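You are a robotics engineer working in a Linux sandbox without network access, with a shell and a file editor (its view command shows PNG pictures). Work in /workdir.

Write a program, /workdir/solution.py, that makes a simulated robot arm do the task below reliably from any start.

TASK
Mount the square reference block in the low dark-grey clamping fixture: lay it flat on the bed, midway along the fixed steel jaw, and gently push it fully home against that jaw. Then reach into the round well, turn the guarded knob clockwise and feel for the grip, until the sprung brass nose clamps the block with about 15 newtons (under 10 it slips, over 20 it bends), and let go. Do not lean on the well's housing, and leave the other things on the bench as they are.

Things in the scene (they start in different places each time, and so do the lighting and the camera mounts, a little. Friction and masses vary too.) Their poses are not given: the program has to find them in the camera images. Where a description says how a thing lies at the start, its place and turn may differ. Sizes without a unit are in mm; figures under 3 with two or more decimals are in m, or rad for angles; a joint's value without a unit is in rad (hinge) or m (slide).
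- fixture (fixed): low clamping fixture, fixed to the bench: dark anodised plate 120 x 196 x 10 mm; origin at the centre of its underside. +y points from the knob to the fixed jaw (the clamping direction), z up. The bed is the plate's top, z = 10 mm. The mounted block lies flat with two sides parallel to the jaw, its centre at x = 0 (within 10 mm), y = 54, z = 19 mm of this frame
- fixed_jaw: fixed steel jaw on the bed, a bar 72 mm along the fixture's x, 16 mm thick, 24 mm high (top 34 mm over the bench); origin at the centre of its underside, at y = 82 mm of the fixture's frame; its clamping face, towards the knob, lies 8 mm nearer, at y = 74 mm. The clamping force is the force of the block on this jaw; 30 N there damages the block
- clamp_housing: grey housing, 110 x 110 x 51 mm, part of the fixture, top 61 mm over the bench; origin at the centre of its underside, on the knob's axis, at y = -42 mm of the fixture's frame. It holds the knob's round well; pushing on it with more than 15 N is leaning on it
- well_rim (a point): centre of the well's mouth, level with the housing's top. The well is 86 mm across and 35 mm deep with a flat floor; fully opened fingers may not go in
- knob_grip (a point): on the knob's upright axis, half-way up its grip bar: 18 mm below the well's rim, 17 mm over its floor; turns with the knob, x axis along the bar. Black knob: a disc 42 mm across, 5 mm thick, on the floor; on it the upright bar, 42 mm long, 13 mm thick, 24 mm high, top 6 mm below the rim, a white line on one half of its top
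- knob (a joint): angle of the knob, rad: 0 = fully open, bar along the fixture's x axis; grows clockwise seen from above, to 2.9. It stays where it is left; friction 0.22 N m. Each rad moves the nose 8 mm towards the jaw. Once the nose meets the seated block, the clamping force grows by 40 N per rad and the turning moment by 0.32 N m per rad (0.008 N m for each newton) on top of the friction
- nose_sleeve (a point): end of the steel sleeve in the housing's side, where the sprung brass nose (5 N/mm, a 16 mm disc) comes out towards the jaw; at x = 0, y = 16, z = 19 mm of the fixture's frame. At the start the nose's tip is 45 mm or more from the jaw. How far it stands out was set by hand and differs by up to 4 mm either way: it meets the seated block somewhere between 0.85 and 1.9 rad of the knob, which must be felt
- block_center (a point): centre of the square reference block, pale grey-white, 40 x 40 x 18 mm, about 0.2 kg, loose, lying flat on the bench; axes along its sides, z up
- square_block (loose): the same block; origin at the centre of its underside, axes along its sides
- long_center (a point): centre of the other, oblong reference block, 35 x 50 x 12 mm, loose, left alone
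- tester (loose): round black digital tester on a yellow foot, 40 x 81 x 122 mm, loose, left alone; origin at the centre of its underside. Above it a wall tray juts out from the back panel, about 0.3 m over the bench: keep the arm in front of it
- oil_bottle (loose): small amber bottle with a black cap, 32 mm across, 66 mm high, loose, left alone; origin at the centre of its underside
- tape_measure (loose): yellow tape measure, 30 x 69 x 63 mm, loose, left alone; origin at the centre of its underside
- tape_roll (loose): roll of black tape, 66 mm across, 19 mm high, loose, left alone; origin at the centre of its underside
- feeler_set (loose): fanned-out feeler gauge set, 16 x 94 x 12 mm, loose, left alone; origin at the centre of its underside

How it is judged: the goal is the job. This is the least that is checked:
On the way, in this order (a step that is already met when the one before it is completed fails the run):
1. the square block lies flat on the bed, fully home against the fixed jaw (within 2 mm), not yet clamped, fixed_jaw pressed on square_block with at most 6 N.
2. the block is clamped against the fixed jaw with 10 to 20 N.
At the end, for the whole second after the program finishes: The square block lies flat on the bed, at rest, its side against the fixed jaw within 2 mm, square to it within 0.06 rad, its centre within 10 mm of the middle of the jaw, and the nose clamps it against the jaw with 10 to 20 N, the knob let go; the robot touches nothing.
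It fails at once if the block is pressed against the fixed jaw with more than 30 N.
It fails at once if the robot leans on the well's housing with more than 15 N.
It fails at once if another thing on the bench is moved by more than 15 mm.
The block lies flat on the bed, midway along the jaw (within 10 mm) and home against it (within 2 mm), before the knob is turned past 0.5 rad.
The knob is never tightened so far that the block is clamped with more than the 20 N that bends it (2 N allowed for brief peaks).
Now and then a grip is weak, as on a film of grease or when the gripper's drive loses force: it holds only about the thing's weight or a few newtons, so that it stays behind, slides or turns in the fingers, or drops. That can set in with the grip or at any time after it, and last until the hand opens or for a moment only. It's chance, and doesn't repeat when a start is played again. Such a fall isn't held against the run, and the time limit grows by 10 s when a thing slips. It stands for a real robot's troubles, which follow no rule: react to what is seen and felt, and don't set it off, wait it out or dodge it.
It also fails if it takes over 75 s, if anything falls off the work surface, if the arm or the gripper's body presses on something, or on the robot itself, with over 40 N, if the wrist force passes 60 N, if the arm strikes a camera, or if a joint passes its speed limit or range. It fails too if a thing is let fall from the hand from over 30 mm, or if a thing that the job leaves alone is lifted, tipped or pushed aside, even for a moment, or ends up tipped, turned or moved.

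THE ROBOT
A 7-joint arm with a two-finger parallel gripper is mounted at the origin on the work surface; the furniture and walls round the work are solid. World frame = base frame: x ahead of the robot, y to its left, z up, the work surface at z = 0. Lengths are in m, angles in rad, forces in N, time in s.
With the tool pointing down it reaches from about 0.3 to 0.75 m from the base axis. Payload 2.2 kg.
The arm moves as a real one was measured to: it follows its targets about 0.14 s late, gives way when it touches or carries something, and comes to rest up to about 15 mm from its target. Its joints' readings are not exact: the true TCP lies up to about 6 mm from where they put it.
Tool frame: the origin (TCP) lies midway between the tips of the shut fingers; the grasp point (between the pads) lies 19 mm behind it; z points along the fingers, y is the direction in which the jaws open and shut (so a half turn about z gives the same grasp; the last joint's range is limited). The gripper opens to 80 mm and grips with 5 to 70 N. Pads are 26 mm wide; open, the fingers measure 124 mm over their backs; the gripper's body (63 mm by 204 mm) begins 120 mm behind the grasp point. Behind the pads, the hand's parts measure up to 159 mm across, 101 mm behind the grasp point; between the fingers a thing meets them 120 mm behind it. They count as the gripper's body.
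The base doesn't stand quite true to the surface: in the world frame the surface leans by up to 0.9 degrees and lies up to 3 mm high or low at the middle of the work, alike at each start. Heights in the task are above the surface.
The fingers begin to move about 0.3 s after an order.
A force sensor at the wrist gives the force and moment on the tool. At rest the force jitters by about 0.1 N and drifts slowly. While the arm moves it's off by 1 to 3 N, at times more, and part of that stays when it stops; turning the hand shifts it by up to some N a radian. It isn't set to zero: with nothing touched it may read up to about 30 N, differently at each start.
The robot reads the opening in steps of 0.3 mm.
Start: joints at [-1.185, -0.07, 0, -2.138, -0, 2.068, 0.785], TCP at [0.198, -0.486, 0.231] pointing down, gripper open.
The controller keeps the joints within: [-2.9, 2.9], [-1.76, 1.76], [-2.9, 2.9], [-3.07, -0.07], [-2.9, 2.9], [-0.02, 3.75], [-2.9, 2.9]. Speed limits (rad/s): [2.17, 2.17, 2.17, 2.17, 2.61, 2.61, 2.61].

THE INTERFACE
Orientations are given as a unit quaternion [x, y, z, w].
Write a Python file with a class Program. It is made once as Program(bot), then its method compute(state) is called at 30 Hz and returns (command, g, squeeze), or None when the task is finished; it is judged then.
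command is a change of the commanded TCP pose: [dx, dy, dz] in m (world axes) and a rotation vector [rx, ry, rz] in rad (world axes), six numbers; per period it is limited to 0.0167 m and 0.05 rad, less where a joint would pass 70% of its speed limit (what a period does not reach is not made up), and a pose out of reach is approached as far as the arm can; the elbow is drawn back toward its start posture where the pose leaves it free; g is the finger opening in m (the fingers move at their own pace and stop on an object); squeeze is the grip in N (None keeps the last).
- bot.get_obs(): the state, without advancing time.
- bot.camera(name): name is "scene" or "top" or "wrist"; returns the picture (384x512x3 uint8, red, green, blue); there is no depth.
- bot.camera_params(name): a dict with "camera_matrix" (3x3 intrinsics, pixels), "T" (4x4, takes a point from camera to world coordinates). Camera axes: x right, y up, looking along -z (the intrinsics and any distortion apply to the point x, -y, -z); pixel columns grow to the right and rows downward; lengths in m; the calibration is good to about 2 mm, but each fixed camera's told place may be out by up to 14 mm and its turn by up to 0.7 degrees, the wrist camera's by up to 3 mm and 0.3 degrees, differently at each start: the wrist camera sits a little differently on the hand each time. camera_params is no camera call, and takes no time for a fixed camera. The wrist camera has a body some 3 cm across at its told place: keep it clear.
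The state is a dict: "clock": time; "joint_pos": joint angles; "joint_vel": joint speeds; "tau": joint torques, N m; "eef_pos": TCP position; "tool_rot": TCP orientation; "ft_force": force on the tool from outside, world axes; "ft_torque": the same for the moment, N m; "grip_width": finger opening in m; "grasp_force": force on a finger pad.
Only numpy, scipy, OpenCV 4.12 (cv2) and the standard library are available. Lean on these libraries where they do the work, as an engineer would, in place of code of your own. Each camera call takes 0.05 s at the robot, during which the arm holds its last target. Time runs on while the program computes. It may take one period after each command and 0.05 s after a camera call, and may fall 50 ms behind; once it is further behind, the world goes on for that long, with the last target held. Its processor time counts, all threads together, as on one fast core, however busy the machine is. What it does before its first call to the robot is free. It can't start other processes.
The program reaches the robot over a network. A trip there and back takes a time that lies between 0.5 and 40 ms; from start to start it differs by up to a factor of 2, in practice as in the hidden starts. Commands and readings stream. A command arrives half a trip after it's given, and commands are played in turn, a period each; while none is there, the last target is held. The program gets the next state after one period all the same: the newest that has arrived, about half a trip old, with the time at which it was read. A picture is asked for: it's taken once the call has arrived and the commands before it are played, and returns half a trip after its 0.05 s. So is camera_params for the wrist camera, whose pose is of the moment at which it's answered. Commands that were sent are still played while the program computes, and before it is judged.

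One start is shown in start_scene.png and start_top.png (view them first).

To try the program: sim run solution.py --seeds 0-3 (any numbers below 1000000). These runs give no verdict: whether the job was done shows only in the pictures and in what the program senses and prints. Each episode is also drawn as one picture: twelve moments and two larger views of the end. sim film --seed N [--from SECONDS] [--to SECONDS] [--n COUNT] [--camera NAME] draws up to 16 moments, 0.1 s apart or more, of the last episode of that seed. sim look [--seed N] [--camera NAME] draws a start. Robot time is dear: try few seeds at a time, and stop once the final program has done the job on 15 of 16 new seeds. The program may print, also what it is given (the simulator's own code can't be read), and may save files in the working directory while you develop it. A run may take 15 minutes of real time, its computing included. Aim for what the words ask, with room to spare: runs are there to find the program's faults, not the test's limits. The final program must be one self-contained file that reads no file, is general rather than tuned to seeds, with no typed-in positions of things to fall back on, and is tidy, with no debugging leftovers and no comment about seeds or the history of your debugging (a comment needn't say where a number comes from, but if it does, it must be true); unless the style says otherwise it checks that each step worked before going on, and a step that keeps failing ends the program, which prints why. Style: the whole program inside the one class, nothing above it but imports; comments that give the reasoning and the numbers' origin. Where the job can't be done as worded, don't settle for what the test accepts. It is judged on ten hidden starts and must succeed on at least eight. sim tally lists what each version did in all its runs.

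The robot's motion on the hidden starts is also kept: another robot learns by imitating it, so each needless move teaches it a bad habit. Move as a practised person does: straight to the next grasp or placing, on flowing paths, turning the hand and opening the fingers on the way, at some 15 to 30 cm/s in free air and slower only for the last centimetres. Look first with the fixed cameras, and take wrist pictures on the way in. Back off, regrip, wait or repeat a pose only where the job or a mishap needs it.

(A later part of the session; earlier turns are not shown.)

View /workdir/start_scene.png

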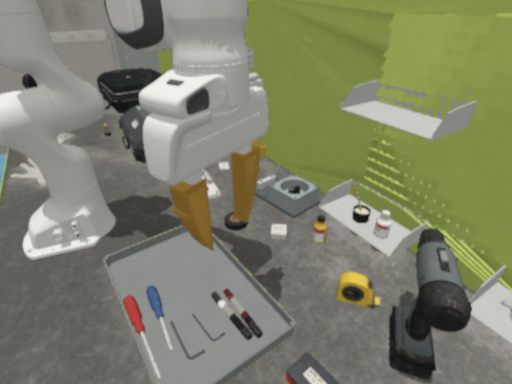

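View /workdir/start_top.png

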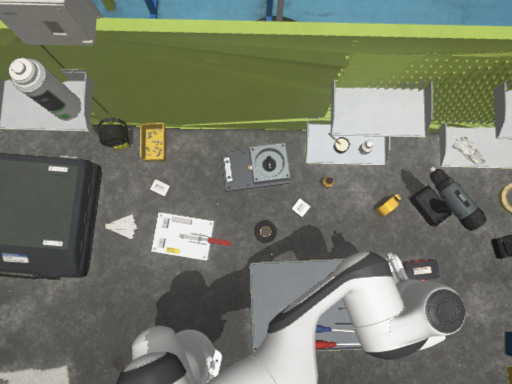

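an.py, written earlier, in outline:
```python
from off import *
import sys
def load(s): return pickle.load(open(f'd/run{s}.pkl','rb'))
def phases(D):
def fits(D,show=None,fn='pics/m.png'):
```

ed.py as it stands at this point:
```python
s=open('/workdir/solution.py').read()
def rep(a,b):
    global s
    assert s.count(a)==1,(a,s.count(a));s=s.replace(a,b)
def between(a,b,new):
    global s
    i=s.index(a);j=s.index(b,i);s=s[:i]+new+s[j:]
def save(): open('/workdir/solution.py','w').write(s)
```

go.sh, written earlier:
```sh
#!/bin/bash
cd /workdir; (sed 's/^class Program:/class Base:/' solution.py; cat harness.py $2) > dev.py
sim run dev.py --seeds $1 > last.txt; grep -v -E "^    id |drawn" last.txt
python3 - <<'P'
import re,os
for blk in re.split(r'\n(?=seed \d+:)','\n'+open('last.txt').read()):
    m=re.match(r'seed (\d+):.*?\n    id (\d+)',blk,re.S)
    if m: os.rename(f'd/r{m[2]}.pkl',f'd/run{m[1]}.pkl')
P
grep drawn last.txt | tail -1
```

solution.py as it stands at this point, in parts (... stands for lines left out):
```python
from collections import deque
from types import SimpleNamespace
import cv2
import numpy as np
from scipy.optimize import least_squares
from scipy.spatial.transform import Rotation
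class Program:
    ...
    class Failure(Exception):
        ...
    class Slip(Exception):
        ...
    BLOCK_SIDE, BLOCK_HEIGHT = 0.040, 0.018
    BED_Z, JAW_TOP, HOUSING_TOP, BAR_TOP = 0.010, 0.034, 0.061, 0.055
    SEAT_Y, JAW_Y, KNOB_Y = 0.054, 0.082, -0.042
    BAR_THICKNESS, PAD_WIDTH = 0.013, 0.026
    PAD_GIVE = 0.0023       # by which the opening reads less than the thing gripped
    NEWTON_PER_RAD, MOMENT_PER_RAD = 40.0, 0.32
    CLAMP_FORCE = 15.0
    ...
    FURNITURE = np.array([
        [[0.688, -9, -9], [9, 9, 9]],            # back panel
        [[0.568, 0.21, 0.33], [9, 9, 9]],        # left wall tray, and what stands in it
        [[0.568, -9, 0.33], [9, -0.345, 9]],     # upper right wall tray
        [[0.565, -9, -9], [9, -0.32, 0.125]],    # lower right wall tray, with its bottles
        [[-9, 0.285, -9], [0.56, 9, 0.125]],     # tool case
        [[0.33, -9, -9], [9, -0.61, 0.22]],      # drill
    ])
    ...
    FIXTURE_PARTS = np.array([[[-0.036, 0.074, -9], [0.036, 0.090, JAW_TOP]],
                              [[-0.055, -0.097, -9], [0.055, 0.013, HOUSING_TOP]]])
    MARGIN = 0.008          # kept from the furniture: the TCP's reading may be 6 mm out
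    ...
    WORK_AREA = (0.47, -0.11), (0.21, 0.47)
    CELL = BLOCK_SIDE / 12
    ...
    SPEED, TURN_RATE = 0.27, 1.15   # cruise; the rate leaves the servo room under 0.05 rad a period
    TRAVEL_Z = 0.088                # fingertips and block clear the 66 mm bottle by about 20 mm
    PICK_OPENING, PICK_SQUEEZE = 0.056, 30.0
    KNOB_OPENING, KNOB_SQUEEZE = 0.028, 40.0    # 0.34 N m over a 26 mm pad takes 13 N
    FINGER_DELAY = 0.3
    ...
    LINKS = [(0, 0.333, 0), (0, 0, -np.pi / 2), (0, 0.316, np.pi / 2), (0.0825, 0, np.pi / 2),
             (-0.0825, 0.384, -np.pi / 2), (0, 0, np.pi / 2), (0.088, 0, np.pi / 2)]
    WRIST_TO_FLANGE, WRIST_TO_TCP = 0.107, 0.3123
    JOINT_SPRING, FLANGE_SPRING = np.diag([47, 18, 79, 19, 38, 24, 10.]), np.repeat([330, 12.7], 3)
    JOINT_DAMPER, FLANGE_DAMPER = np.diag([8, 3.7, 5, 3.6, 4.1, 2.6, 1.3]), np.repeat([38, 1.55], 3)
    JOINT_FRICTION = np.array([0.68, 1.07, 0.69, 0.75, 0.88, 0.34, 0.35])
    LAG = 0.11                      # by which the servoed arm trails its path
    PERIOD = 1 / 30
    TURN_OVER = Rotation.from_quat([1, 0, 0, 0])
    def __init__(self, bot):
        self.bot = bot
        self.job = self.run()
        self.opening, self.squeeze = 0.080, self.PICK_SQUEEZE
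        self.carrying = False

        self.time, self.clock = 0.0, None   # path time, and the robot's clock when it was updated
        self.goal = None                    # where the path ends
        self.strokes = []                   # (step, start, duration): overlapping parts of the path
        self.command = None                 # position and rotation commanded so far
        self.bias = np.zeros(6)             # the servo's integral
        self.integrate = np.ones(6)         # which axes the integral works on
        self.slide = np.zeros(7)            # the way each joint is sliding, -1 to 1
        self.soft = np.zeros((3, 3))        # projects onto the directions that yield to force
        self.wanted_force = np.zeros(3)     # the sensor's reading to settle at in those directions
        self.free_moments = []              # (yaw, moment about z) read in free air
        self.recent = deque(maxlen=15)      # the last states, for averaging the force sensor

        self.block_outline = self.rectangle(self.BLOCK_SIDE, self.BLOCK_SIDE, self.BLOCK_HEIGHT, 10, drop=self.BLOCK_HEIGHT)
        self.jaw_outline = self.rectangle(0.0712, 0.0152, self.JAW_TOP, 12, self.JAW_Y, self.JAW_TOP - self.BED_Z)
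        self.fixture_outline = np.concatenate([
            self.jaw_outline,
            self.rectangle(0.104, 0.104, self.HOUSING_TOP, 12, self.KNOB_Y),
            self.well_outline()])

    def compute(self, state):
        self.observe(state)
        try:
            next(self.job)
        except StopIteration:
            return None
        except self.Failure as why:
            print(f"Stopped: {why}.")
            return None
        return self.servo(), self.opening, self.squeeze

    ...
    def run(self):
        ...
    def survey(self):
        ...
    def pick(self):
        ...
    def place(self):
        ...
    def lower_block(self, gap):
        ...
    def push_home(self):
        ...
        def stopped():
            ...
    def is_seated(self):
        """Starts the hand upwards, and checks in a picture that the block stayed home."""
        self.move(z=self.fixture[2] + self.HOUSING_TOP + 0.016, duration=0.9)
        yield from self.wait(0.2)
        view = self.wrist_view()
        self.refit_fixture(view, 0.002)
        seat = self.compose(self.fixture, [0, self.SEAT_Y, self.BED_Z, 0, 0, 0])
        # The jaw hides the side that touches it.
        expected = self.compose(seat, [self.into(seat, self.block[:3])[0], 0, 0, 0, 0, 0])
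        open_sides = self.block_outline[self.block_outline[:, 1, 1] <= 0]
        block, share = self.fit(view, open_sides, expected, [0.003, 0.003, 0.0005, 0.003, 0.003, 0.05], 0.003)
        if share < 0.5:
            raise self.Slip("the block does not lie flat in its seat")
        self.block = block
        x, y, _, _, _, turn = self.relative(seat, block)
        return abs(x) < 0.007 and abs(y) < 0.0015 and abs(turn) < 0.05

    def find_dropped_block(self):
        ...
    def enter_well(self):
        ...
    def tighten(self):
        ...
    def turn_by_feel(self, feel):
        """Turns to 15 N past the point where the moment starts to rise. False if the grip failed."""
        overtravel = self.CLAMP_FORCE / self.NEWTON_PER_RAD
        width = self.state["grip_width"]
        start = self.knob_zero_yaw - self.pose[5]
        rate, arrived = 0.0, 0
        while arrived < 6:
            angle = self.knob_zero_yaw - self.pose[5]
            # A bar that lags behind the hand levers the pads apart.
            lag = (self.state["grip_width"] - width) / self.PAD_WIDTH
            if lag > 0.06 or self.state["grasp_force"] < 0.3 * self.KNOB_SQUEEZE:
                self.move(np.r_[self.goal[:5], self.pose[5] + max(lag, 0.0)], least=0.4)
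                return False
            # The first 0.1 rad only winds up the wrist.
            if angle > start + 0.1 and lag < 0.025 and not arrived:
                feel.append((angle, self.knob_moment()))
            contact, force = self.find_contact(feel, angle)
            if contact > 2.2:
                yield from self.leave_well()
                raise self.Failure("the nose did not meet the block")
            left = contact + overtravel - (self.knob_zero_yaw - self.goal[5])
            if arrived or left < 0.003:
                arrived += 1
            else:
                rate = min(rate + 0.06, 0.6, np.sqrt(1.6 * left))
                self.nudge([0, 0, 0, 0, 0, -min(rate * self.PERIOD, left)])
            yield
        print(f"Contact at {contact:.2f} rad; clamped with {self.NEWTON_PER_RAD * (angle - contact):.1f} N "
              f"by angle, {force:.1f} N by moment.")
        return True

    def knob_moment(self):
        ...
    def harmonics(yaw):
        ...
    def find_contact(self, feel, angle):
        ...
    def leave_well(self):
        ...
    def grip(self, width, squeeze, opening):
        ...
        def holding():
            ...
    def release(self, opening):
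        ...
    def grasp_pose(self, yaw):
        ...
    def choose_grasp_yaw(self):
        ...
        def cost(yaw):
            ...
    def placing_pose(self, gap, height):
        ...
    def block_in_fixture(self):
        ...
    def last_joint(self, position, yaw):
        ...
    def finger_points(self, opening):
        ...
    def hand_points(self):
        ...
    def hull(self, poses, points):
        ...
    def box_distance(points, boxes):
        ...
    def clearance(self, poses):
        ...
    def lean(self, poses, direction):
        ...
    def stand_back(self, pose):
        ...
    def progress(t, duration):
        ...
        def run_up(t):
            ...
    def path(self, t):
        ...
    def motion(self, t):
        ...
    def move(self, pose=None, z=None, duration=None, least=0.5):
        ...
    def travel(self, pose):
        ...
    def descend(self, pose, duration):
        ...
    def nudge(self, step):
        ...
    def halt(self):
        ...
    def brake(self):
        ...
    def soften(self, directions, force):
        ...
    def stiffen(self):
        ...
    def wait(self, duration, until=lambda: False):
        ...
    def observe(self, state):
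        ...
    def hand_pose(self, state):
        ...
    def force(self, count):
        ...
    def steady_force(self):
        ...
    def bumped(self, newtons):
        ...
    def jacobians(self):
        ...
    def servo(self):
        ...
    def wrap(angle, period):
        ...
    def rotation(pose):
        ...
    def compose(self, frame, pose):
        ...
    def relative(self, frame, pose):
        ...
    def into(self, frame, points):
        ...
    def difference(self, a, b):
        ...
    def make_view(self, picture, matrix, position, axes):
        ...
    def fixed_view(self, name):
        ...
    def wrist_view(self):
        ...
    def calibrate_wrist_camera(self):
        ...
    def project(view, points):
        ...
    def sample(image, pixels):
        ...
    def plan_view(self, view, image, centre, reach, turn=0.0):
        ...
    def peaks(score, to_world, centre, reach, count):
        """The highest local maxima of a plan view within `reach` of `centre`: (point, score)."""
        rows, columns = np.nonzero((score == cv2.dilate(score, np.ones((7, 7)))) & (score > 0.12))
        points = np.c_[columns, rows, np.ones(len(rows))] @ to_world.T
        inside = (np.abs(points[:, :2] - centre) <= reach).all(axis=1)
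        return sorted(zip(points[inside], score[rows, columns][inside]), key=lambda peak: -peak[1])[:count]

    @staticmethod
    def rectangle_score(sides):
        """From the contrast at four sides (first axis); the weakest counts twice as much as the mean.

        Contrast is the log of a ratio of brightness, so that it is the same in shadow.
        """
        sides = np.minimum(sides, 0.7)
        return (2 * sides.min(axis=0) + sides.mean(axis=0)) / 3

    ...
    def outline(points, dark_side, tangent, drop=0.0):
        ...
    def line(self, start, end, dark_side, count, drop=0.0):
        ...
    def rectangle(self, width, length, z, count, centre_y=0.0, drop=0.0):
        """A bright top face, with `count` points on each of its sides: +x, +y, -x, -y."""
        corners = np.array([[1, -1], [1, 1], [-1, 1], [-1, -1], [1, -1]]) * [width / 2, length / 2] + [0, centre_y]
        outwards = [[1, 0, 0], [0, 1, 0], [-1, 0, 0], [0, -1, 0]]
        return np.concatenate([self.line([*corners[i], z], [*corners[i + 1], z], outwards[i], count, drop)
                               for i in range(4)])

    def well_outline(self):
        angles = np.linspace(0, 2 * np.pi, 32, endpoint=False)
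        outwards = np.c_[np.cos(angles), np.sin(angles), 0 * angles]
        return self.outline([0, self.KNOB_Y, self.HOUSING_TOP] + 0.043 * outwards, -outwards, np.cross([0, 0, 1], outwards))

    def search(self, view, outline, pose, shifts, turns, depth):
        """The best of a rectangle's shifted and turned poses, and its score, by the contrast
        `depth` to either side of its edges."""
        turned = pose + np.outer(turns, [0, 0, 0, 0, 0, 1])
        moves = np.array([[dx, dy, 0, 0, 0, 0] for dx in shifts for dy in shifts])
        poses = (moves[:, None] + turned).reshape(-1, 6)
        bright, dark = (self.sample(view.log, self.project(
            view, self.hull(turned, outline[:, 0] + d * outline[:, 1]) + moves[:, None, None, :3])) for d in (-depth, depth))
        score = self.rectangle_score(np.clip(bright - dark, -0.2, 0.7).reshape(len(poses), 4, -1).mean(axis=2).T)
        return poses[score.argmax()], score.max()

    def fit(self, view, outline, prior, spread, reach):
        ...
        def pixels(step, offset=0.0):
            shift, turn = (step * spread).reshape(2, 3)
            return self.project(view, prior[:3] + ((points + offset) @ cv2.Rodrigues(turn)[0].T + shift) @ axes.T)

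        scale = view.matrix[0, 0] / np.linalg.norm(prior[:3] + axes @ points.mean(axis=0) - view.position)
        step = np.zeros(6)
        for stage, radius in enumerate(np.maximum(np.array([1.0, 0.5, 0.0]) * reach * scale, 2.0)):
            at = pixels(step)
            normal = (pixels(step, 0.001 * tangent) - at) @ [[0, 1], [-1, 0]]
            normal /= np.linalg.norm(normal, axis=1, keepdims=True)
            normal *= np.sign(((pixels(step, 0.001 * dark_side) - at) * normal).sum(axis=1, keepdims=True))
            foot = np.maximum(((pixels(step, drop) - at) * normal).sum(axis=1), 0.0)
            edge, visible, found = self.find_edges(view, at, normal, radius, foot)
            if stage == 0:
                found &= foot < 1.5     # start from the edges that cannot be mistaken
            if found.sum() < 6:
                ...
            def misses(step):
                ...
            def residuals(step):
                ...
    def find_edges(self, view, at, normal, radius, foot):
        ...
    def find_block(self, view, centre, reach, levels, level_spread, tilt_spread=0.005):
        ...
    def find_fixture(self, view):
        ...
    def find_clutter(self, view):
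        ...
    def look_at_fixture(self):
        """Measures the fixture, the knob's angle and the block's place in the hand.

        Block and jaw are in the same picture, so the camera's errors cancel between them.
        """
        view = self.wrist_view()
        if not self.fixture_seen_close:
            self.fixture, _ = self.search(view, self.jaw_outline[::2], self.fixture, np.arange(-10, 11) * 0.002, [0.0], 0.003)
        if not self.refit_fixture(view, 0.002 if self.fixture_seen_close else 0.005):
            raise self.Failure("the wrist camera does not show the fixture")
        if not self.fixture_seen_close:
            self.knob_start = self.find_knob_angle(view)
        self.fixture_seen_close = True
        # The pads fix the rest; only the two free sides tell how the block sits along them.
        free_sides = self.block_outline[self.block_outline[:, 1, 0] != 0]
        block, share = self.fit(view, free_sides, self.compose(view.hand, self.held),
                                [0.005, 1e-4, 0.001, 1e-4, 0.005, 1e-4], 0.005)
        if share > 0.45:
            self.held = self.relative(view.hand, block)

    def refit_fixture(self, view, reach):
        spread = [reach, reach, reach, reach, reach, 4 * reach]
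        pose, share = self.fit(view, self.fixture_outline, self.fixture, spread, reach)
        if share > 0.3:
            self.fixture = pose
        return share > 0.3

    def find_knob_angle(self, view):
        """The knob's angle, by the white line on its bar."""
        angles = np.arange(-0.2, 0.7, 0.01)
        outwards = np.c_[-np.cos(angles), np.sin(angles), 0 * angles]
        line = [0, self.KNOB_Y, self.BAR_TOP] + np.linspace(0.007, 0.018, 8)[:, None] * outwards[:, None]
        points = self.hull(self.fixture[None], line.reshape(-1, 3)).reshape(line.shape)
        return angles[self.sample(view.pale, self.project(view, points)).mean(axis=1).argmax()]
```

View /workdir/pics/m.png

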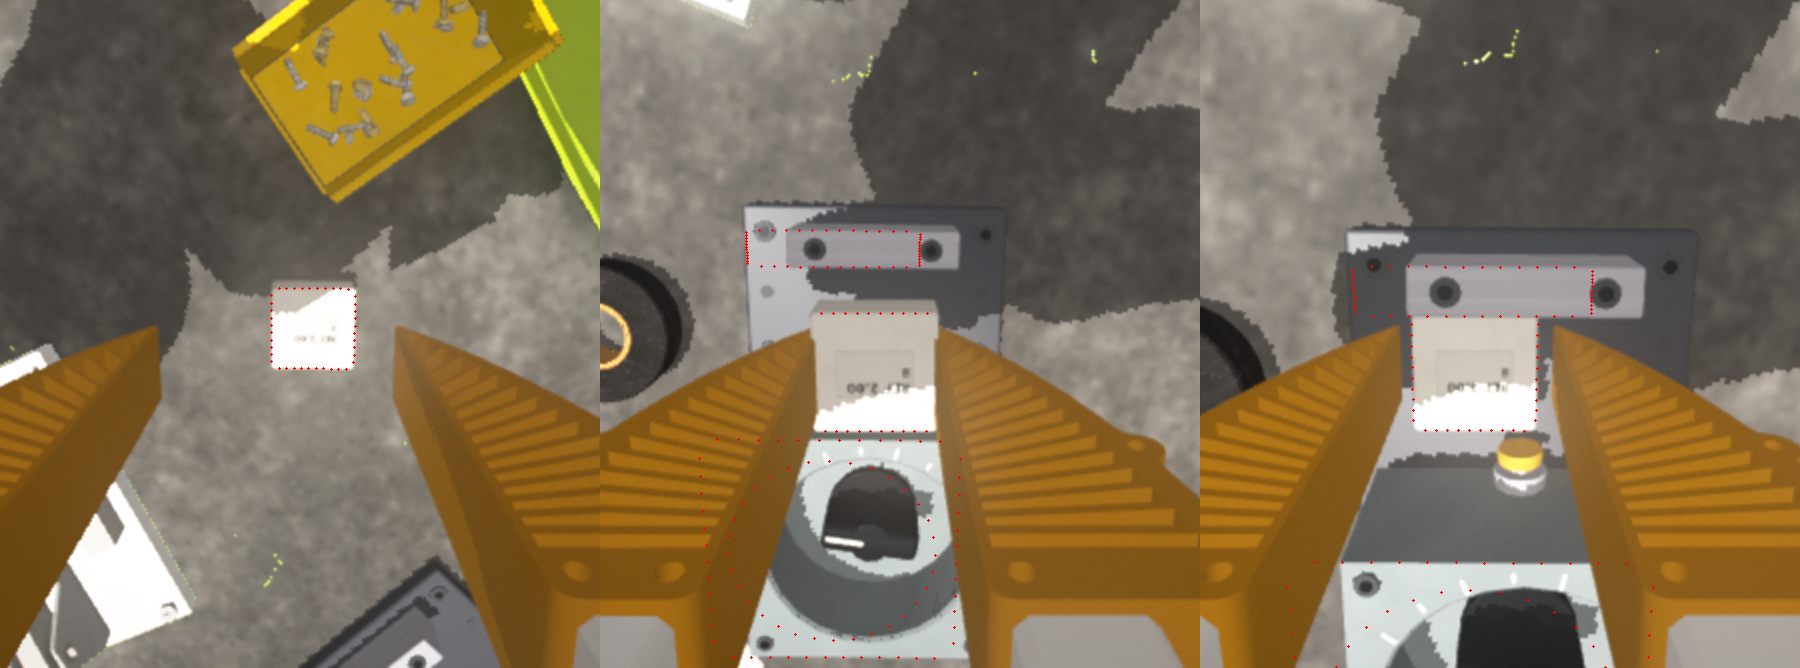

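```bash
cd /workdir; python3 - <<'E'
from an import *
acc=[];acc2=[]
for s in (3,5,12,13,15,16,17,18,19,113,119,132,1,103,121):
    D=load(s);f=[f for f in D['fits'] if f['phase']=='refit_fixture'][0];v=P.make_view(f['pic'],*f['cam'])
    top=[g for g in D['fits'] if g['phase']=='find_fixture'][-1]['pose']
    print(s,(P.relative(top,f['pose'])*1e3).round(1),round(f['share'],2),round(D['v']['knob_start'],2))
    for z,y0,a in((.034,.082,acc),(.026,-.042,acc2)):
        X,Y=np.meshgrid(np.arange(-200,201)*.0002,y0-np.arange(-150,151)*.0002);pts=P.hull(f['pose'][None],np.c_[X.ravel(),Y.ravel(),0*X.ravel()+z]).reshape(*X.shape,3)
        im=P.sample(v.pale,P.project(v,pts));a.append(im/np.percentile(im,95))
m=np.mean(acc,0);print(np.c_[np.arange(80,170,4)*.2,m[150,200+80:200+170:4],m[150,200-80:200-170:-4]].round(2).T)
cv2.imwrite('pics/m.png',cv2.resize(np.hstack([m,np.mean(acc2,0)])*240,None,fx=1.5,fy=1.5))
E
```

View /workdir/pics/m.png

```text
3 [  5.1  -3.5  -1.5   5.1  -0.9 -10.7] 0.8 0.02
5 [ 1.9 -1.1  0.3 -4.7  0.2  2.9] 0.88 0.19
12 [ 0.9  1.4  0.3 -1.7  0.4  1.3] 0.84 0.06
13 [ 1.4  1.3  0.2  5.9 -1.8 -1.4] 0.88 0.09
15 [-2.8  0.1 -0.8  5.9 -0.5 -8.9] 0.85 0.11
16 [ 3.3 -1.3 -0.4  9.9 -0.3 -6.8] 0.91 0.07
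17 [-0.2 -1.4 -0.3  9.9 -2.6 -4.3] 0.88 0.12
18 [  1.8  -3.5  -0.1  13.1  -2.4 -10. ] 0.85 0.09
19 [ -3.2  -3.8  -1.1  14.9  -0.6 -17.5] 0.9 0.04
113 [ 3.5  0.4 -0.4 -1.2 -1.9 -4.5] 0.72 0.03
119 [ 0.2  1.3 -0.5 12.7 -1.8 -9.1] 0.87 0.04
132 [-1.8 -1.2 -1.5  9.2 -2.1 -8.7] 0.94 0.13
1 [ 3.9  0.9  0.7  3.6 -0.6 -3.6] 0.83 0.16
103 [-0.4  1.2 -0.5  4.8 -0.2 -8.1] 0.76 0.15
121 [ 3.   0.1 -0.1  0.6 -0.6 -5.9] 0.78 0.06
[[16.   16.8  17.6  18.4  19.2  20.   20.8  21.6  22.4  23.2  24.   24.8  25.6  26.4  27.2  28.   28.8  29.6  30.4  31.2  32.   32.8  33.6 ]
 [ 0.92  0.94  0.94  0.91  0.75  0.55  0.45  0.37  0.28  0.24  0.23  0.23  0.26  0.34  0.43  0.52  0.77  0.94  0.98  0.98  0.98  0.98  0.98]
 [ 0.93  0.93  0.93  0.9   0.72  0.5   0.42  0.34  0.24  0.21  0.2   0.21  0.23  0.31  0.4   0.47  0.66  0.86  0.89  0.88  0.87  0.87  0.86]]
[ WARN:0@1.431] global loadsave.cpp:1063 imwrite_ Unsupported depth image for selected encoder is fallbacked to CV_8U.
```

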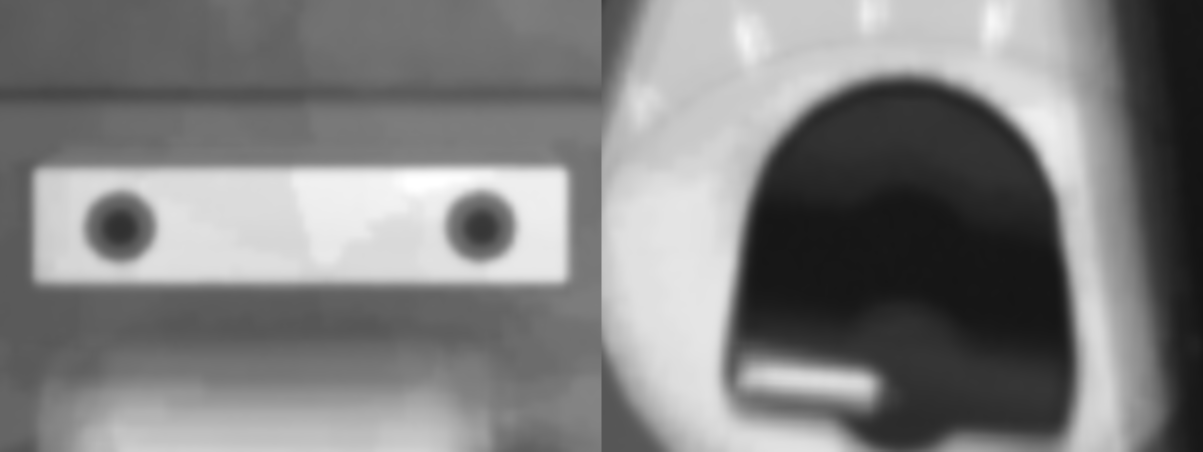

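```bash
cd /workdir; python3 - <<'E'
from ed import *
import ed
between('''        self.jaw_outline =''','''    def compute''','''        # Sizes are those of the bright faces and dark marks as measured in wrist pictures.
        self.fixture_outline = np.concatenate([
            self.rectangle(0.0712, 0.0152, self.JAW_TOP, 12, self.JAW_Y, self.JAW_TOP - self.BED_Z),
            self.rectangle(0.104, 0.104, self.HOUSING_TOP, 12, self.KNOB_Y),
            self.dark_disc([0, self.KNOB_Y, self.HOUSING_TOP], 0.043, 32)])
        # The jaw's two screws and the foot of the knob, which are dark in any light.
        self.fixture_marks = np.concatenate([
            self.dark_disc([-0.024, self.JAW_Y, self.JAW_TOP], 0.0047, 12),
            self.dark_disc([0.024, self.JAW_Y, self.JAW_TOP], 0.0047, 12),
            self.dark_disc([0, self.KNOB_Y, self.HOUSING_TOP - 0.035], 0.0206, 56)[2:26]])

''')
between('''    def well_outline''','''    def search(''','''    def dark_disc(self, centre, radius, count):
        angles = (np.arange(count) + 0.5) * 2 * np.pi / count
        outwards = np.c_[np.cos(angles), np.sin(angles), 0 * angles]
        return self.outline(centre + radius * outwards, -outwards, np.cross([0, 0, 1], outwards))

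''')
rep('''        """The best of a rectangle's shifted''','''        """The best of an outline's shifted''')
ed.s=ed.s.replace('rectangle_score','outline_score')
rep('From the contrast at four sides (first axis); the weakest','From the contrast along four parts (first axis); the weakest')
rep('self.search(view, self.jaw_outline[::2], self.fixture, np.arange(-10, 11) * 0.002, [0.0], 0.003)','self.search(view, self.fixture_marks, self.fixture, np.arange(-9, 10) * 0.0015,\n                                          [-0.02, 0.0, 0.02], 0.002)')
rep('0.002 if self.fixture_seen_close else 0.005','0.003')
between('''        spread = [reach, reach''','''    def find_knob_angle''','''        outline = np.concatenate([self.fixture_outline, self.fixture_marks])
        pose, share = self.fit(view, outline, self.fixture, [0.003, 0.003, 0.003, 0.004, 0.004, 0.02], 0.003)
        if share > 0.5:
            self.fixture = pose
        return share > 0.5

''')
rep('def refit_fixture(self, view, reach)','def refit_fixture(self, view)')
rep('self.refit_fixture(view, 0.003)','self.refit_fixture(view)')
rep('self.refit_fixture(view, 0.002)','self.refit_fixture(view)')
rep('''            # The first 0.1 rad''','''            # If the hold is off the knob's axis, the hand goes round with it rather than fight it.
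            off = (self.pose - self.goal)[:2]
            self.goal[:2] += 0.2 * (off - np.clip(off, -0.0015, 0.0015))
            # The first 0.1 rad''')
save()
E
python3 - <<'E'
from an import *
for s in (14,3,5,12,13,15,16,17,18,19,113,119,132,1,103,121,11):
    D=load(s);fs=[f for f in D['fits'] if f['phase']=='refit_fixture'];f=fs[0];v=P.make_view(f['pic'],*f['cam']);v.hand=f['hand']
    Q=solution.Program(None);spy(Q);Q.fixture=[g for g in D['fits'] if g['phase']=='find_fixture'][-1]['pose'].copy();Q.fixture_seen_close=False;Q.held=D['v']['held'];Q.wrist_view=lambda:v
    t=time.process_time();Q.look_at_fixture();t=time.process_time()-t;a=Q.fixture.copy();Q.refit_fixture(P.make_view(fs[1]['pic'],*fs[1]['cam']))
    print(s,(P.relative(f['pose'],a)*1e3).round(1),(a[3:5]*1e3).round(1),(P.relative(a,Q.fixture)*1e3).round(1),[round(float(x[3]),2) for x in Q.fits],round(Q.knob_start,2),round(t,3))
E
```

```text
14 [15.9 -0.4 -0.6 -3.8  0.2 -5.6] [ 1.4 -0.8] [ 0.2 -0.2  0.6 -0.  -2.2  0. ] [0.81, 1.0, 0.79] 0.14 0.064
3 [ 0.2 -0.2  2.3 -9.4  1.8  2.1] [-4.   0.5] [ 0.   0.1  0.5 -4.3  0.5 -0.1] [0.85, 1.0, 0.83] 0.14 0.06
5 [-0.   0.  -0.1  1.7 -0.2 -0.2] [-3.   0.1] [ 0.2 -0.2  0.2 -2.6 -1.5  0.3] [0.9, 1.0, 0.79] 0.18 0.049
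12 [ 0.  -0.   0.1  0.1 -0.4 -0.1] [-1.4 -0.4] [ 0.4  0.2  0.4 -3.9  0.3  0.5] [0.9, 1.0, 0.81] 0.07 0.051
13 [ 0.  -0.1 -0.1 -0.8  0.2  1.1] [ 5.6 -1.9] [ 0.1 -0.6  0.6 -2.4 -0.6  0.2] [0.9, 0.0, 0.79] 0.09 0.036
15 [-0.  -0.3  0.8 -7.3  0.1  0.2] [-1.  -0.7] [ 0.5  0.4  1.7 -7.4 -0.3  0.1] [0.93, 1.0, 0.93] 0.16 0.051
16 [ 0.1 -0.3  0.7 -8.1  0.   0.8] [ 1.9 -0.6] [-0.   0.   0.4 -2.5 -0.4  1.1] [0.88, 1.0, 0.79] 0.12 0.057
17 [ -0.   -0.4   1.1 -10.9   3.3   1.2] [-0.8  0.5] [ 0.3 -0.1  0.8 -3.3 -0.6  0.6] [0.88, 1.0, 0.82] 0.21 0.054
18 [  0.3  -0.3   1.8 -13.4   2.4   4. ] [-0.7 -0.1] [ 0.2  0.   0.1 -1.6 -1.3 -0.3] [0.86, 1.0, 0.76] 0.2 0.067
19 [  0.2  -0.5   1.4 -14.1   0.6   2.5] [ 1.3 -0.1] [-0.  -0.2  1.1 -0.2 -0.1  0.3] [0.91, 1.0, 0.77] 0.13 0.058
113 [ 0.1 -0.   0.3  0.6 -0.4  0.6] [-0.3 -2.5] [-0.1 -0.5  0.5 -4.8 -0.7  0.3] [0.9, 1.0, 0.8] 0.05 0.05
119 [  0.1  -0.6   1.5 -14.4   1.9   1.4] [-1.2 -0.4] [-0.   0.   0.5 -3.4 -0.1 -0.6] [0.88, 1.0, 0.79] 0.16 0.068
132 [  0.3  -0.4   1.5 -13.    1.2   4.3] [-3.7 -1.2] [-0.2 -0.1  0.9 -3.4  0.1 -0. ] [0.93, 1.0, 0.83] 0.21 0.059
1 [-0.  -0.1 -0.2 -1.7  0.4 -0.5] [ 1.8 -0.4] [-0.1  0.2  0.5 -2.   0.1  1.2] [0.91, 1.0, 0.77] 0.16 0.058
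103 [ 0.2 -0.2  0.9 -7.2 -0.6  2.9] [-2.3 -1.1] [-0.1 -0.3  0.3 -5.8 -1.9  0.7] [0.91, 1.0, 0.91] 0.2 0.062
121 [ 0.1 -0.1  0.1 -1.4 -0.5  0.5] [-0.5 -1.7] [ 0.1  0.1  0.8 -3.6 -1.  -0.2] [0.85, 1.0, 0.78] 0.07 0.053
11 [  0.2  -0.5   1.3 -13.2   1.1   2.6] [-3.1 -1.5] [-0.3  0.2  1.  -3.8 -1.4 -0.5] [0.88, 1.0, 0.85] 0.07 0.06
```

```bash
cd /workdir; python3 - <<'E'
from ed import *
rep('''            if stage == 0:
                found &= foot < 1.5     # start from the edges that cannot be mistaken
''','''            if stage == 0 and (found & (foot < 1.5)).sum() >= 6:
                found &= foot < 1.5     # start from the edges that cannot be mistaken
''')
s=__import__('ed').s
i=s.index('    def find_knob_angle')
__import__('ed').s=s[:i]+'''    def find_knob_angle(self, view):
        """The knob's angle, by the direction of the white line on its bar."""
        angle, aside, radius = np.meshgrid(np.arange(-0.1, 0.5, 0.01), np.arange(-12, 13) * 0.00025,
                                           np.linspace(0.005, 0.019, 12), indexing="ij")
        line = np.stack([-radius * np.cos(angle), self.KNOB_Y + aside + radius * np.sin(angle),
                         np.full_like(angle, self.BAR_TOP)], axis=-1)
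        points = self.hull(self.fixture[None], line.reshape(-1, 3)).reshape(line.shape)
        brightness = self.sample(view.pale, self.project(view, points)).mean(axis=2)
        return angle[brightness.max(axis=1).argmax(), 0, 0]
'''
save()
E
python3 - <<'E'
from an import *
for s in (14,3,5,12,13,15,16,17,18,19,113,119,132,1,103,121,11):
    D=load(s);fs=[f for f in D['fits'] if f['phase']=='refit_fixture'];f=fs[0];v=P.make_view(f['pic'],*f['cam']);v.hand=f['hand']
    Q=solution.Program(None);spy(Q);Q.fixture=[g for g in D['fits'] if g['phase']=='find_fixture'][-1]['pose'].copy();Q.fixture_seen_close=False;Q.held=D['v']['held'];Q.wrist_view=lambda:v
    t=time.process_time();Q.look_at_fixture();t=time.process_time()-t
    print(s,[round(float(x[3]),2) for x in Q.fits],(Q.held-D['v']['held'])[[0,2,4]],round(Q.knob_start,2),round(D['v']['knob_start'],2),round(t,3))
E
cat > inject.py <<'E'

_Logged=Program
class Program(_Logged):
    """Drops the block, or weakens the knob grip, once."""
    def compute(s,st):
        r=super().compute(st)
        if r is None: return r
        if not hasattr(s,'inj'):
            s.inj=PLAN[int(abs(st['ft_force'][0])*1e6)%len(PLAN)] if len(PLAN)>1 else PLAN[0];s.t0=None;print('inject',s.inj)
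        ph,dt,kind=s.inj
        if s.t0 is None and ph in s.phase(): s.t0=st['clock']+dt
        if s.t0 is not None:
            u=st['clock']-s.t0
            if kind=='drop' and 0<=u<0.12: return r[0],0.046,r[2]
            if kind=='weak' and 0<=u and not getattr(s,'over',0):
                if r[1]>0.001: s.over=1
                else: return r[0],r[1],5
        return r
E
(cat inject.py; echo "PLAN=[('place',0.0,'drop'),('place',0.6,'drop'),('place',1.0,'drop'),('place',1.4,'drop'),('lower_block',0.0,'drop'),('turn_by',0.7,'weak'),('turn_by',2.0,'weak')]") > inj1.py; ./go.sh 14,20-26 inj1.py | grep -v printed
```

```text
14 [0.81, 1.0] [-0.0002 -0.0004 -0.0007] 0.16 0.69 0.044
3 [0.85, 1.0] [-0.0001 -0.0003 -0.0004] 0.14 0.02 0.043
5 [0.9, 1.0] [-0.0001 -0.0002 -0.0003] 0.2 0.19 0.037
12 [0.9, 1.0] [-0.0002 -0.0007 -0.0012] 0.06 0.06 0.037
13 [0.9, 0.5] [-0.0002  0.     -0.    ] 0.1 0.09 0.038
15 [0.93, 1.0] [0.0002 0.0006 0.0007] 0.2 0.11 0.039
16 [0.88, 1.0] [0. 0. 0.] 0.15 0.07 0.041
17 [0.88, 1.0] [-0.0001 -0.0002 -0.0002] 0.24 0.12 0.041
18 [0.86, 1.0] [-0.0001 -0.0002 -0.0004] 0.2 0.09 0.056
19 [0.91, 1.0] [0.0001 0.0004 0.0007] 0.19 0.04 0.047
113 [0.9, 1.0] [0. 0. 0.] 0.07 0.03 0.039
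119 [0.88, 1.0] [0.0001 0.0002 0.0003] 0.16 0.04 0.058
132 [0.93, 1.0] [0. 0. 0.] 0.19 0.13 0.044
1 [0.91, 1.0] [-0.0002 -0.0006 -0.001 ] 0.17 0.16 0.047
103 [0.91, 1.0] [-0.0002 -0.0007 -0.0009] 0.2 0.15 0.046
121 [0.85, 1.0] [-0.     -0.0001 -0.0001] 0.05 0.06 0.043
11 [0.88, 1.0] [-0.0002 -0.0005 -0.0008] 0.08 -0.02 0.048
seed 14: ran (19.99 s, 0.1 s of it while the program computed)
  peaks (forces smoothed over 0.04 s; joint_speed as a share of its limit): {'wrist_N': 4.09, 'joint_speed': 0.59}
    inject ('lower_block', 0.0, 'drop')
    Contact at 1.55 rad; clamped with 15.0 N by angle, 12.6 N by moment.
seed 20: ran (1.72 s, 0.22 s of it while the program computed)
  peaks (forces smoothed over 0.04 s; joint_speed as a share of its limit): {'wrist_N': 0.07, 'joint_speed': 0.0}
    Stopped: the top camera shows no square block.
seed 21: ran (24.12 s)
  peaks (forces smoothed over 0.04 s; joint_speed as a share of its limit): {'wrist_N': 4.55, 'joint_speed': 0.49}
    inject ('place', 1.4, 'drop')
    Slip: the block left the fingers.
    Contact at 1.08 rad; clamped with 14.8 N by angle, 13.1 N by moment.
seed 22: ran (26.25 s)
  peaks (forces smoothed over 0.04 s; joint_speed as a share of its limit): {'wrist_N': 4.64, 'joint_speed': 0.59}
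    inject ('place', 1.4, 'drop')
    Slip: the block left the fingers.
    Contact at 1.69 rad; clamped with 14.7 N by angle, 13.6 N by moment.
seed 23: ran (24.12 s, 0.2 s of it while the program computed)
  peaks (forces smoothed over 0.04 s; joint_speed as a share of its limit): {'wrist_N': 5.18, 'joint_speed': 0.51}
    inject ('place', 0.0, 'drop')
    Slip: the block left the fingers.
    Contact at 1.67 rad; clamped with 14.7 N by angle, 13.1 N by moment.
seed 24: ran (20.37 s, 0.14 s of it while the program computed)
  peaks (forces smoothed over 0.04 s; joint_speed as a share of its limit): {'wrist_N': 4.85, 'joint_speed': 0.5}
    inject ('turn_by', 0.7, 'weak')
    The grip on the knob gave way: taking a fresh hold.
    Contact at 1.08 rad; clamped with 14.7 N by angle, 13.1 N by moment.
seed 25: ran (27.9 s, 0.06 s of it while the program computed)
  peaks (forces smoothed over 0.04 s; joint_speed as a share of its limit): {'wrist_N': 4.43, 'joint_speed': 0.5}
    inject ('place', 0.6, 'drop')
    Slip: the block left the fingers.
    Contact at 1.79 rad; clamped with 14.8 N by angle, 12.9 N by moment.
seed 26: ran (26.02 s)
  peaks (forces smoothed over 0.04 s; joint_speed as a share of its limit): {'wrist_N': 6.11, 'joint_speed': 0.42}
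    inject ('place', 0.0, 'drop')
    Slip: the block left the fingers.
    Contact at 1.78 rad; clamped with 14.7 N by angle, 12.2 N by moment.
8 run
seed 26 drawn, picture: /workdir/pics/film_56_26.png
```

```bash
cd /workdir; python3 - <<'E'
from an import *
D=load(20)
for f in D['fits']: print(f['phase'],f['prior'],f['pose'],f['share'])
f=D['fits'][-1];v=P.make_view(f['pic'],*f['cam']);cv2.imwrite('pics/m0.png',draw(P,v,[(g['outline'],g['pose']) for g in D['fits'][1:]],4)[350:1150,300:1800])
for s in (25,26):
    D=load(s);phases(D);print([(f['t'],f['phase'],f['pose'].round(3).tolist(),round(float(f['share']),2)) for f in D['fits'] if f['phase']=='find_block'])
E
```

View /workdir/pics/m0.png

```text
calibrate_wrist_camera [ 0.1976 -0.4864  0.2313 -0.     -0.0003 -1.185 ] [ 0.1967 -0.4875  0.2328  0.0004  0.0001 -1.1839] 1.0
find_fixture [ 0.5789 -0.0813  0.      0.      0.      0.0184] [ 0.5798 -0.0797  0.0007  0.0003 -0.0003  0.0051] 0.7734375
find_block [0.503  0.1413 0.     0.     0.     1.4137] [ 0.5042  0.1421  0.0001 -0.0002 -0.0007  1.4323] 0.65
find_block [ 0.341  -0.2019  0.      0.      0.      0.4712] [ 0.3377 -0.2069 -0.0001  0.0001 -0.      0.4311] 0.3333333333333333
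find_block [ 0.4348 -0.3349  0.      0.      0.      0.1571] [ 0.4335 -0.3334  0.     -0.      0.0001  0.0327] 0.25
find_block [ 0.5533 -0.09    0.      0.      0.      0.    ] [ 0.5542 -0.087   0.      0.      0.0001  0.0201] 0.55
find_block [0.5949 0.0008 0.     0.     0.     0.7854] [ 0.5932  0.0023 -0.     -0.0001 -0.      0.7998] 0.25
0.00  [ 0.1976 -0.4864  0.2313 -0.     -0.0003 -1.185 ]
0.23 pick/wait [ 0.1976 -0.4864  0.2313 -0.     -0.0003 -1.185 ]
2.76 pick/grip/wait [ 0.3961 -0.4563  0.0031  0.0024  0.0003 -0.2698]
3.39 place/wait [ 0.3958 -0.4575  0.0013 -0.0016  0.0018 -0.2693]
4.66 find_dropped_block/wait [ 0.4498 -0.3287  0.091  -0.0013 -0.0017  0.3697]
5.76 find_dropped_block [ 0.4732 -0.2652  0.0879  0.0001  0.004   0.696 ]
5.94 find_dropped_block/wait [ 0.4733 -0.2649  0.0879  0.0003  0.0038  0.6969]
7.88 find_dropped_block [ 0.3293  0.0181  0.1299 -0.0046 -0.0002  0.6966]
8.01 pick/wait [ 0.3289  0.0187  0.1293 -0.003   0.001   0.6967]
11.21 pick/grip/wait [ 0.446  -0.3758  0.0047  0.0033 -0.      1.7379]
11.84 place/wait [ 0.4467 -0.3755  0.0026 -0.0006 -0.0018  1.7369]
13.84 place/lower_block/wait [ 0.5374 -0.1044  0.081  -0.0019 -0.0011  1.5023]
15.43 place/push_home/wait [ 0.5469 -0.1018  0.0147 -0.0002 -0.0018  1.485 ]
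17.20 place/wait [ 0.5477 -0.0988  0.0136 -0.0014  0.0011  1.4828]
17.67 is_seated/wait [ 0.5479 -0.0982  0.0141 -0.0023 -0.0014  1.4807]
17.87 enter_well/wait [ 0.5469 -0.0976  0.0187  0.0003 -0.0009  1.4818]
20.56 tighten/grip/wait [ 0.5392 -0.1949  0.0422 -0.0023 -0.002   2.8613]
21.19 tighten/turn_by_feel [ 0.5392 -0.1955  0.0407 -0.0002 -0.0009  2.863 ]
25.16 leave_well/release/wait [ 0.5384 -0.1957  0.041  -0.0005  0.0004  0.8982]
25.62 leave_well/wait [ 0.5385 -0.1956  0.041  -0.0005  0.0001  0.8902]
26.56  [ 0.5379 -0.1947  0.0975 -0.0007 -0.0022  0.8949]
[(0.0, 'find_block', [0.39, -0.454, 0.0, -0.0, 0.0, 1.307], 1.0), (1.7583, 'find_block', [0.396, -0.457, -0.003, -0.001, -0.0, 1.3], 1.0), (5.85, 'find_block', [0.509, -0.222, 0.048, -0.093, -0.133, 0.711], 0.45), (5.85, 'find_block', [0.508, -0.225, 0.024, 0.092, -0.172, -0.062], 0.47), (5.85, 'find_block', [0.576, -0.444, 0.01, 0.0, 0.0, 0.471], 0.0), (5.85, 'find_block', [0.508, -0.227, 0.011, 0.025, -0.039, -0.079], 0.47), (5.85, 'find_block', [0.568, -0.427, 0.036, 0.108, -0.011, 0.794], 0.23), (7.875, 'find_block', [0.437, -0.373, -0.0, -0.0, 0.0, 0.195], 1.0), (10.2083, 'find_block', [0.447, -0.376, -0.001, 0.001, 0.0, 0.166], 1.0)]
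0.00  [ 0.1976 -0.4864  0.2313 -0.     -0.0003 -1.185 ]
0.23 pick/wait [ 0.1976 -0.4864  0.2313 -0.     -0.0003 -1.185 ]
4.60 pick/grip/wait [ 0.4351  0.1884  0.0027  0.0006  0.0041 -0.2736]
5.23 place/wait [ 0.4375  0.1878  0.0005 -0.0007 -0.0027 -0.2741]
5.90 find_dropped_block/wait [ 0.4402  0.1803  0.0782 -0.0018 -0.0099 -0.2281]
7.07 find_dropped_block [ 0.4475  0.153   0.0882  0.0007  0.0018 -0.0298]
7.19 pick/wait [ 0.4475  0.153   0.0882  0.0007  0.0018 -0.0298]
10.02 pick/grip/wait [ 0.4311  0.1859  0.0131  0.0025 -0.0001  1.2392]
10.68 place/wait [0.4316 0.1856 0.011  0.001  0.     1.2389]
12.72 place/lower_block/wait [ 0.5268 -0.0965  0.0808  0.0026  0.0016  1.6894]
14.02 place/push_home/wait [ 0.5303 -0.1032  0.021  -0.0012  0.0087  1.6882]
14.88 place/wait [ 0.5309 -0.0984  0.0213 -0.0035  0.0069  1.6886]
15.35 is_seated/wait [ 0.5305 -0.0984  0.0214 -0.0031  0.0055  1.6914]
15.55 enter_well/wait [ 0.5291 -0.0977  0.0253 -0.0006  0.0054  1.69  ]
18.51 tighten/grip/wait [ 0.5408 -0.195   0.0425 -0.0007  0.0027  0.0199]
19.14 tighten/turn_by_feel [ 0.5413 -0.194   0.0408  0.003  -0.0003  0.0179]
23.24 leave_well/release/wait [ 0.5407 -0.1945  0.0409  0.0005 -0.0006 -2.0319]
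23.74 leave_well/wait [ 0.5407 -0.1939  0.0406 -0.0005  0.003  -2.0422]
24.68  [ 0.54   -0.1938  0.0975  0.0012  0.0016 -2.0345]
[(0.0, 'find_block', [0.422, 0.196, 0.0, -0.0, -0.0, 1.294], 1.0), (3.6, 'find_block', [0.436, 0.188, -0.003, -0.001, 0.0, 1.298], 1.0), (7.1583, 'find_block', [0.432, 0.181, 0.009, 0.208, 0.231, 1.316], 1.0), (9.0167, 'find_block', [0.432, 0.186, 0.007, -0.0, -0.002, 1.239], 0.72), (9.0167, 'find_block', [0.417, 0.192, 0.009, 0.0, -0.001, 1.273], 0.17)]
```

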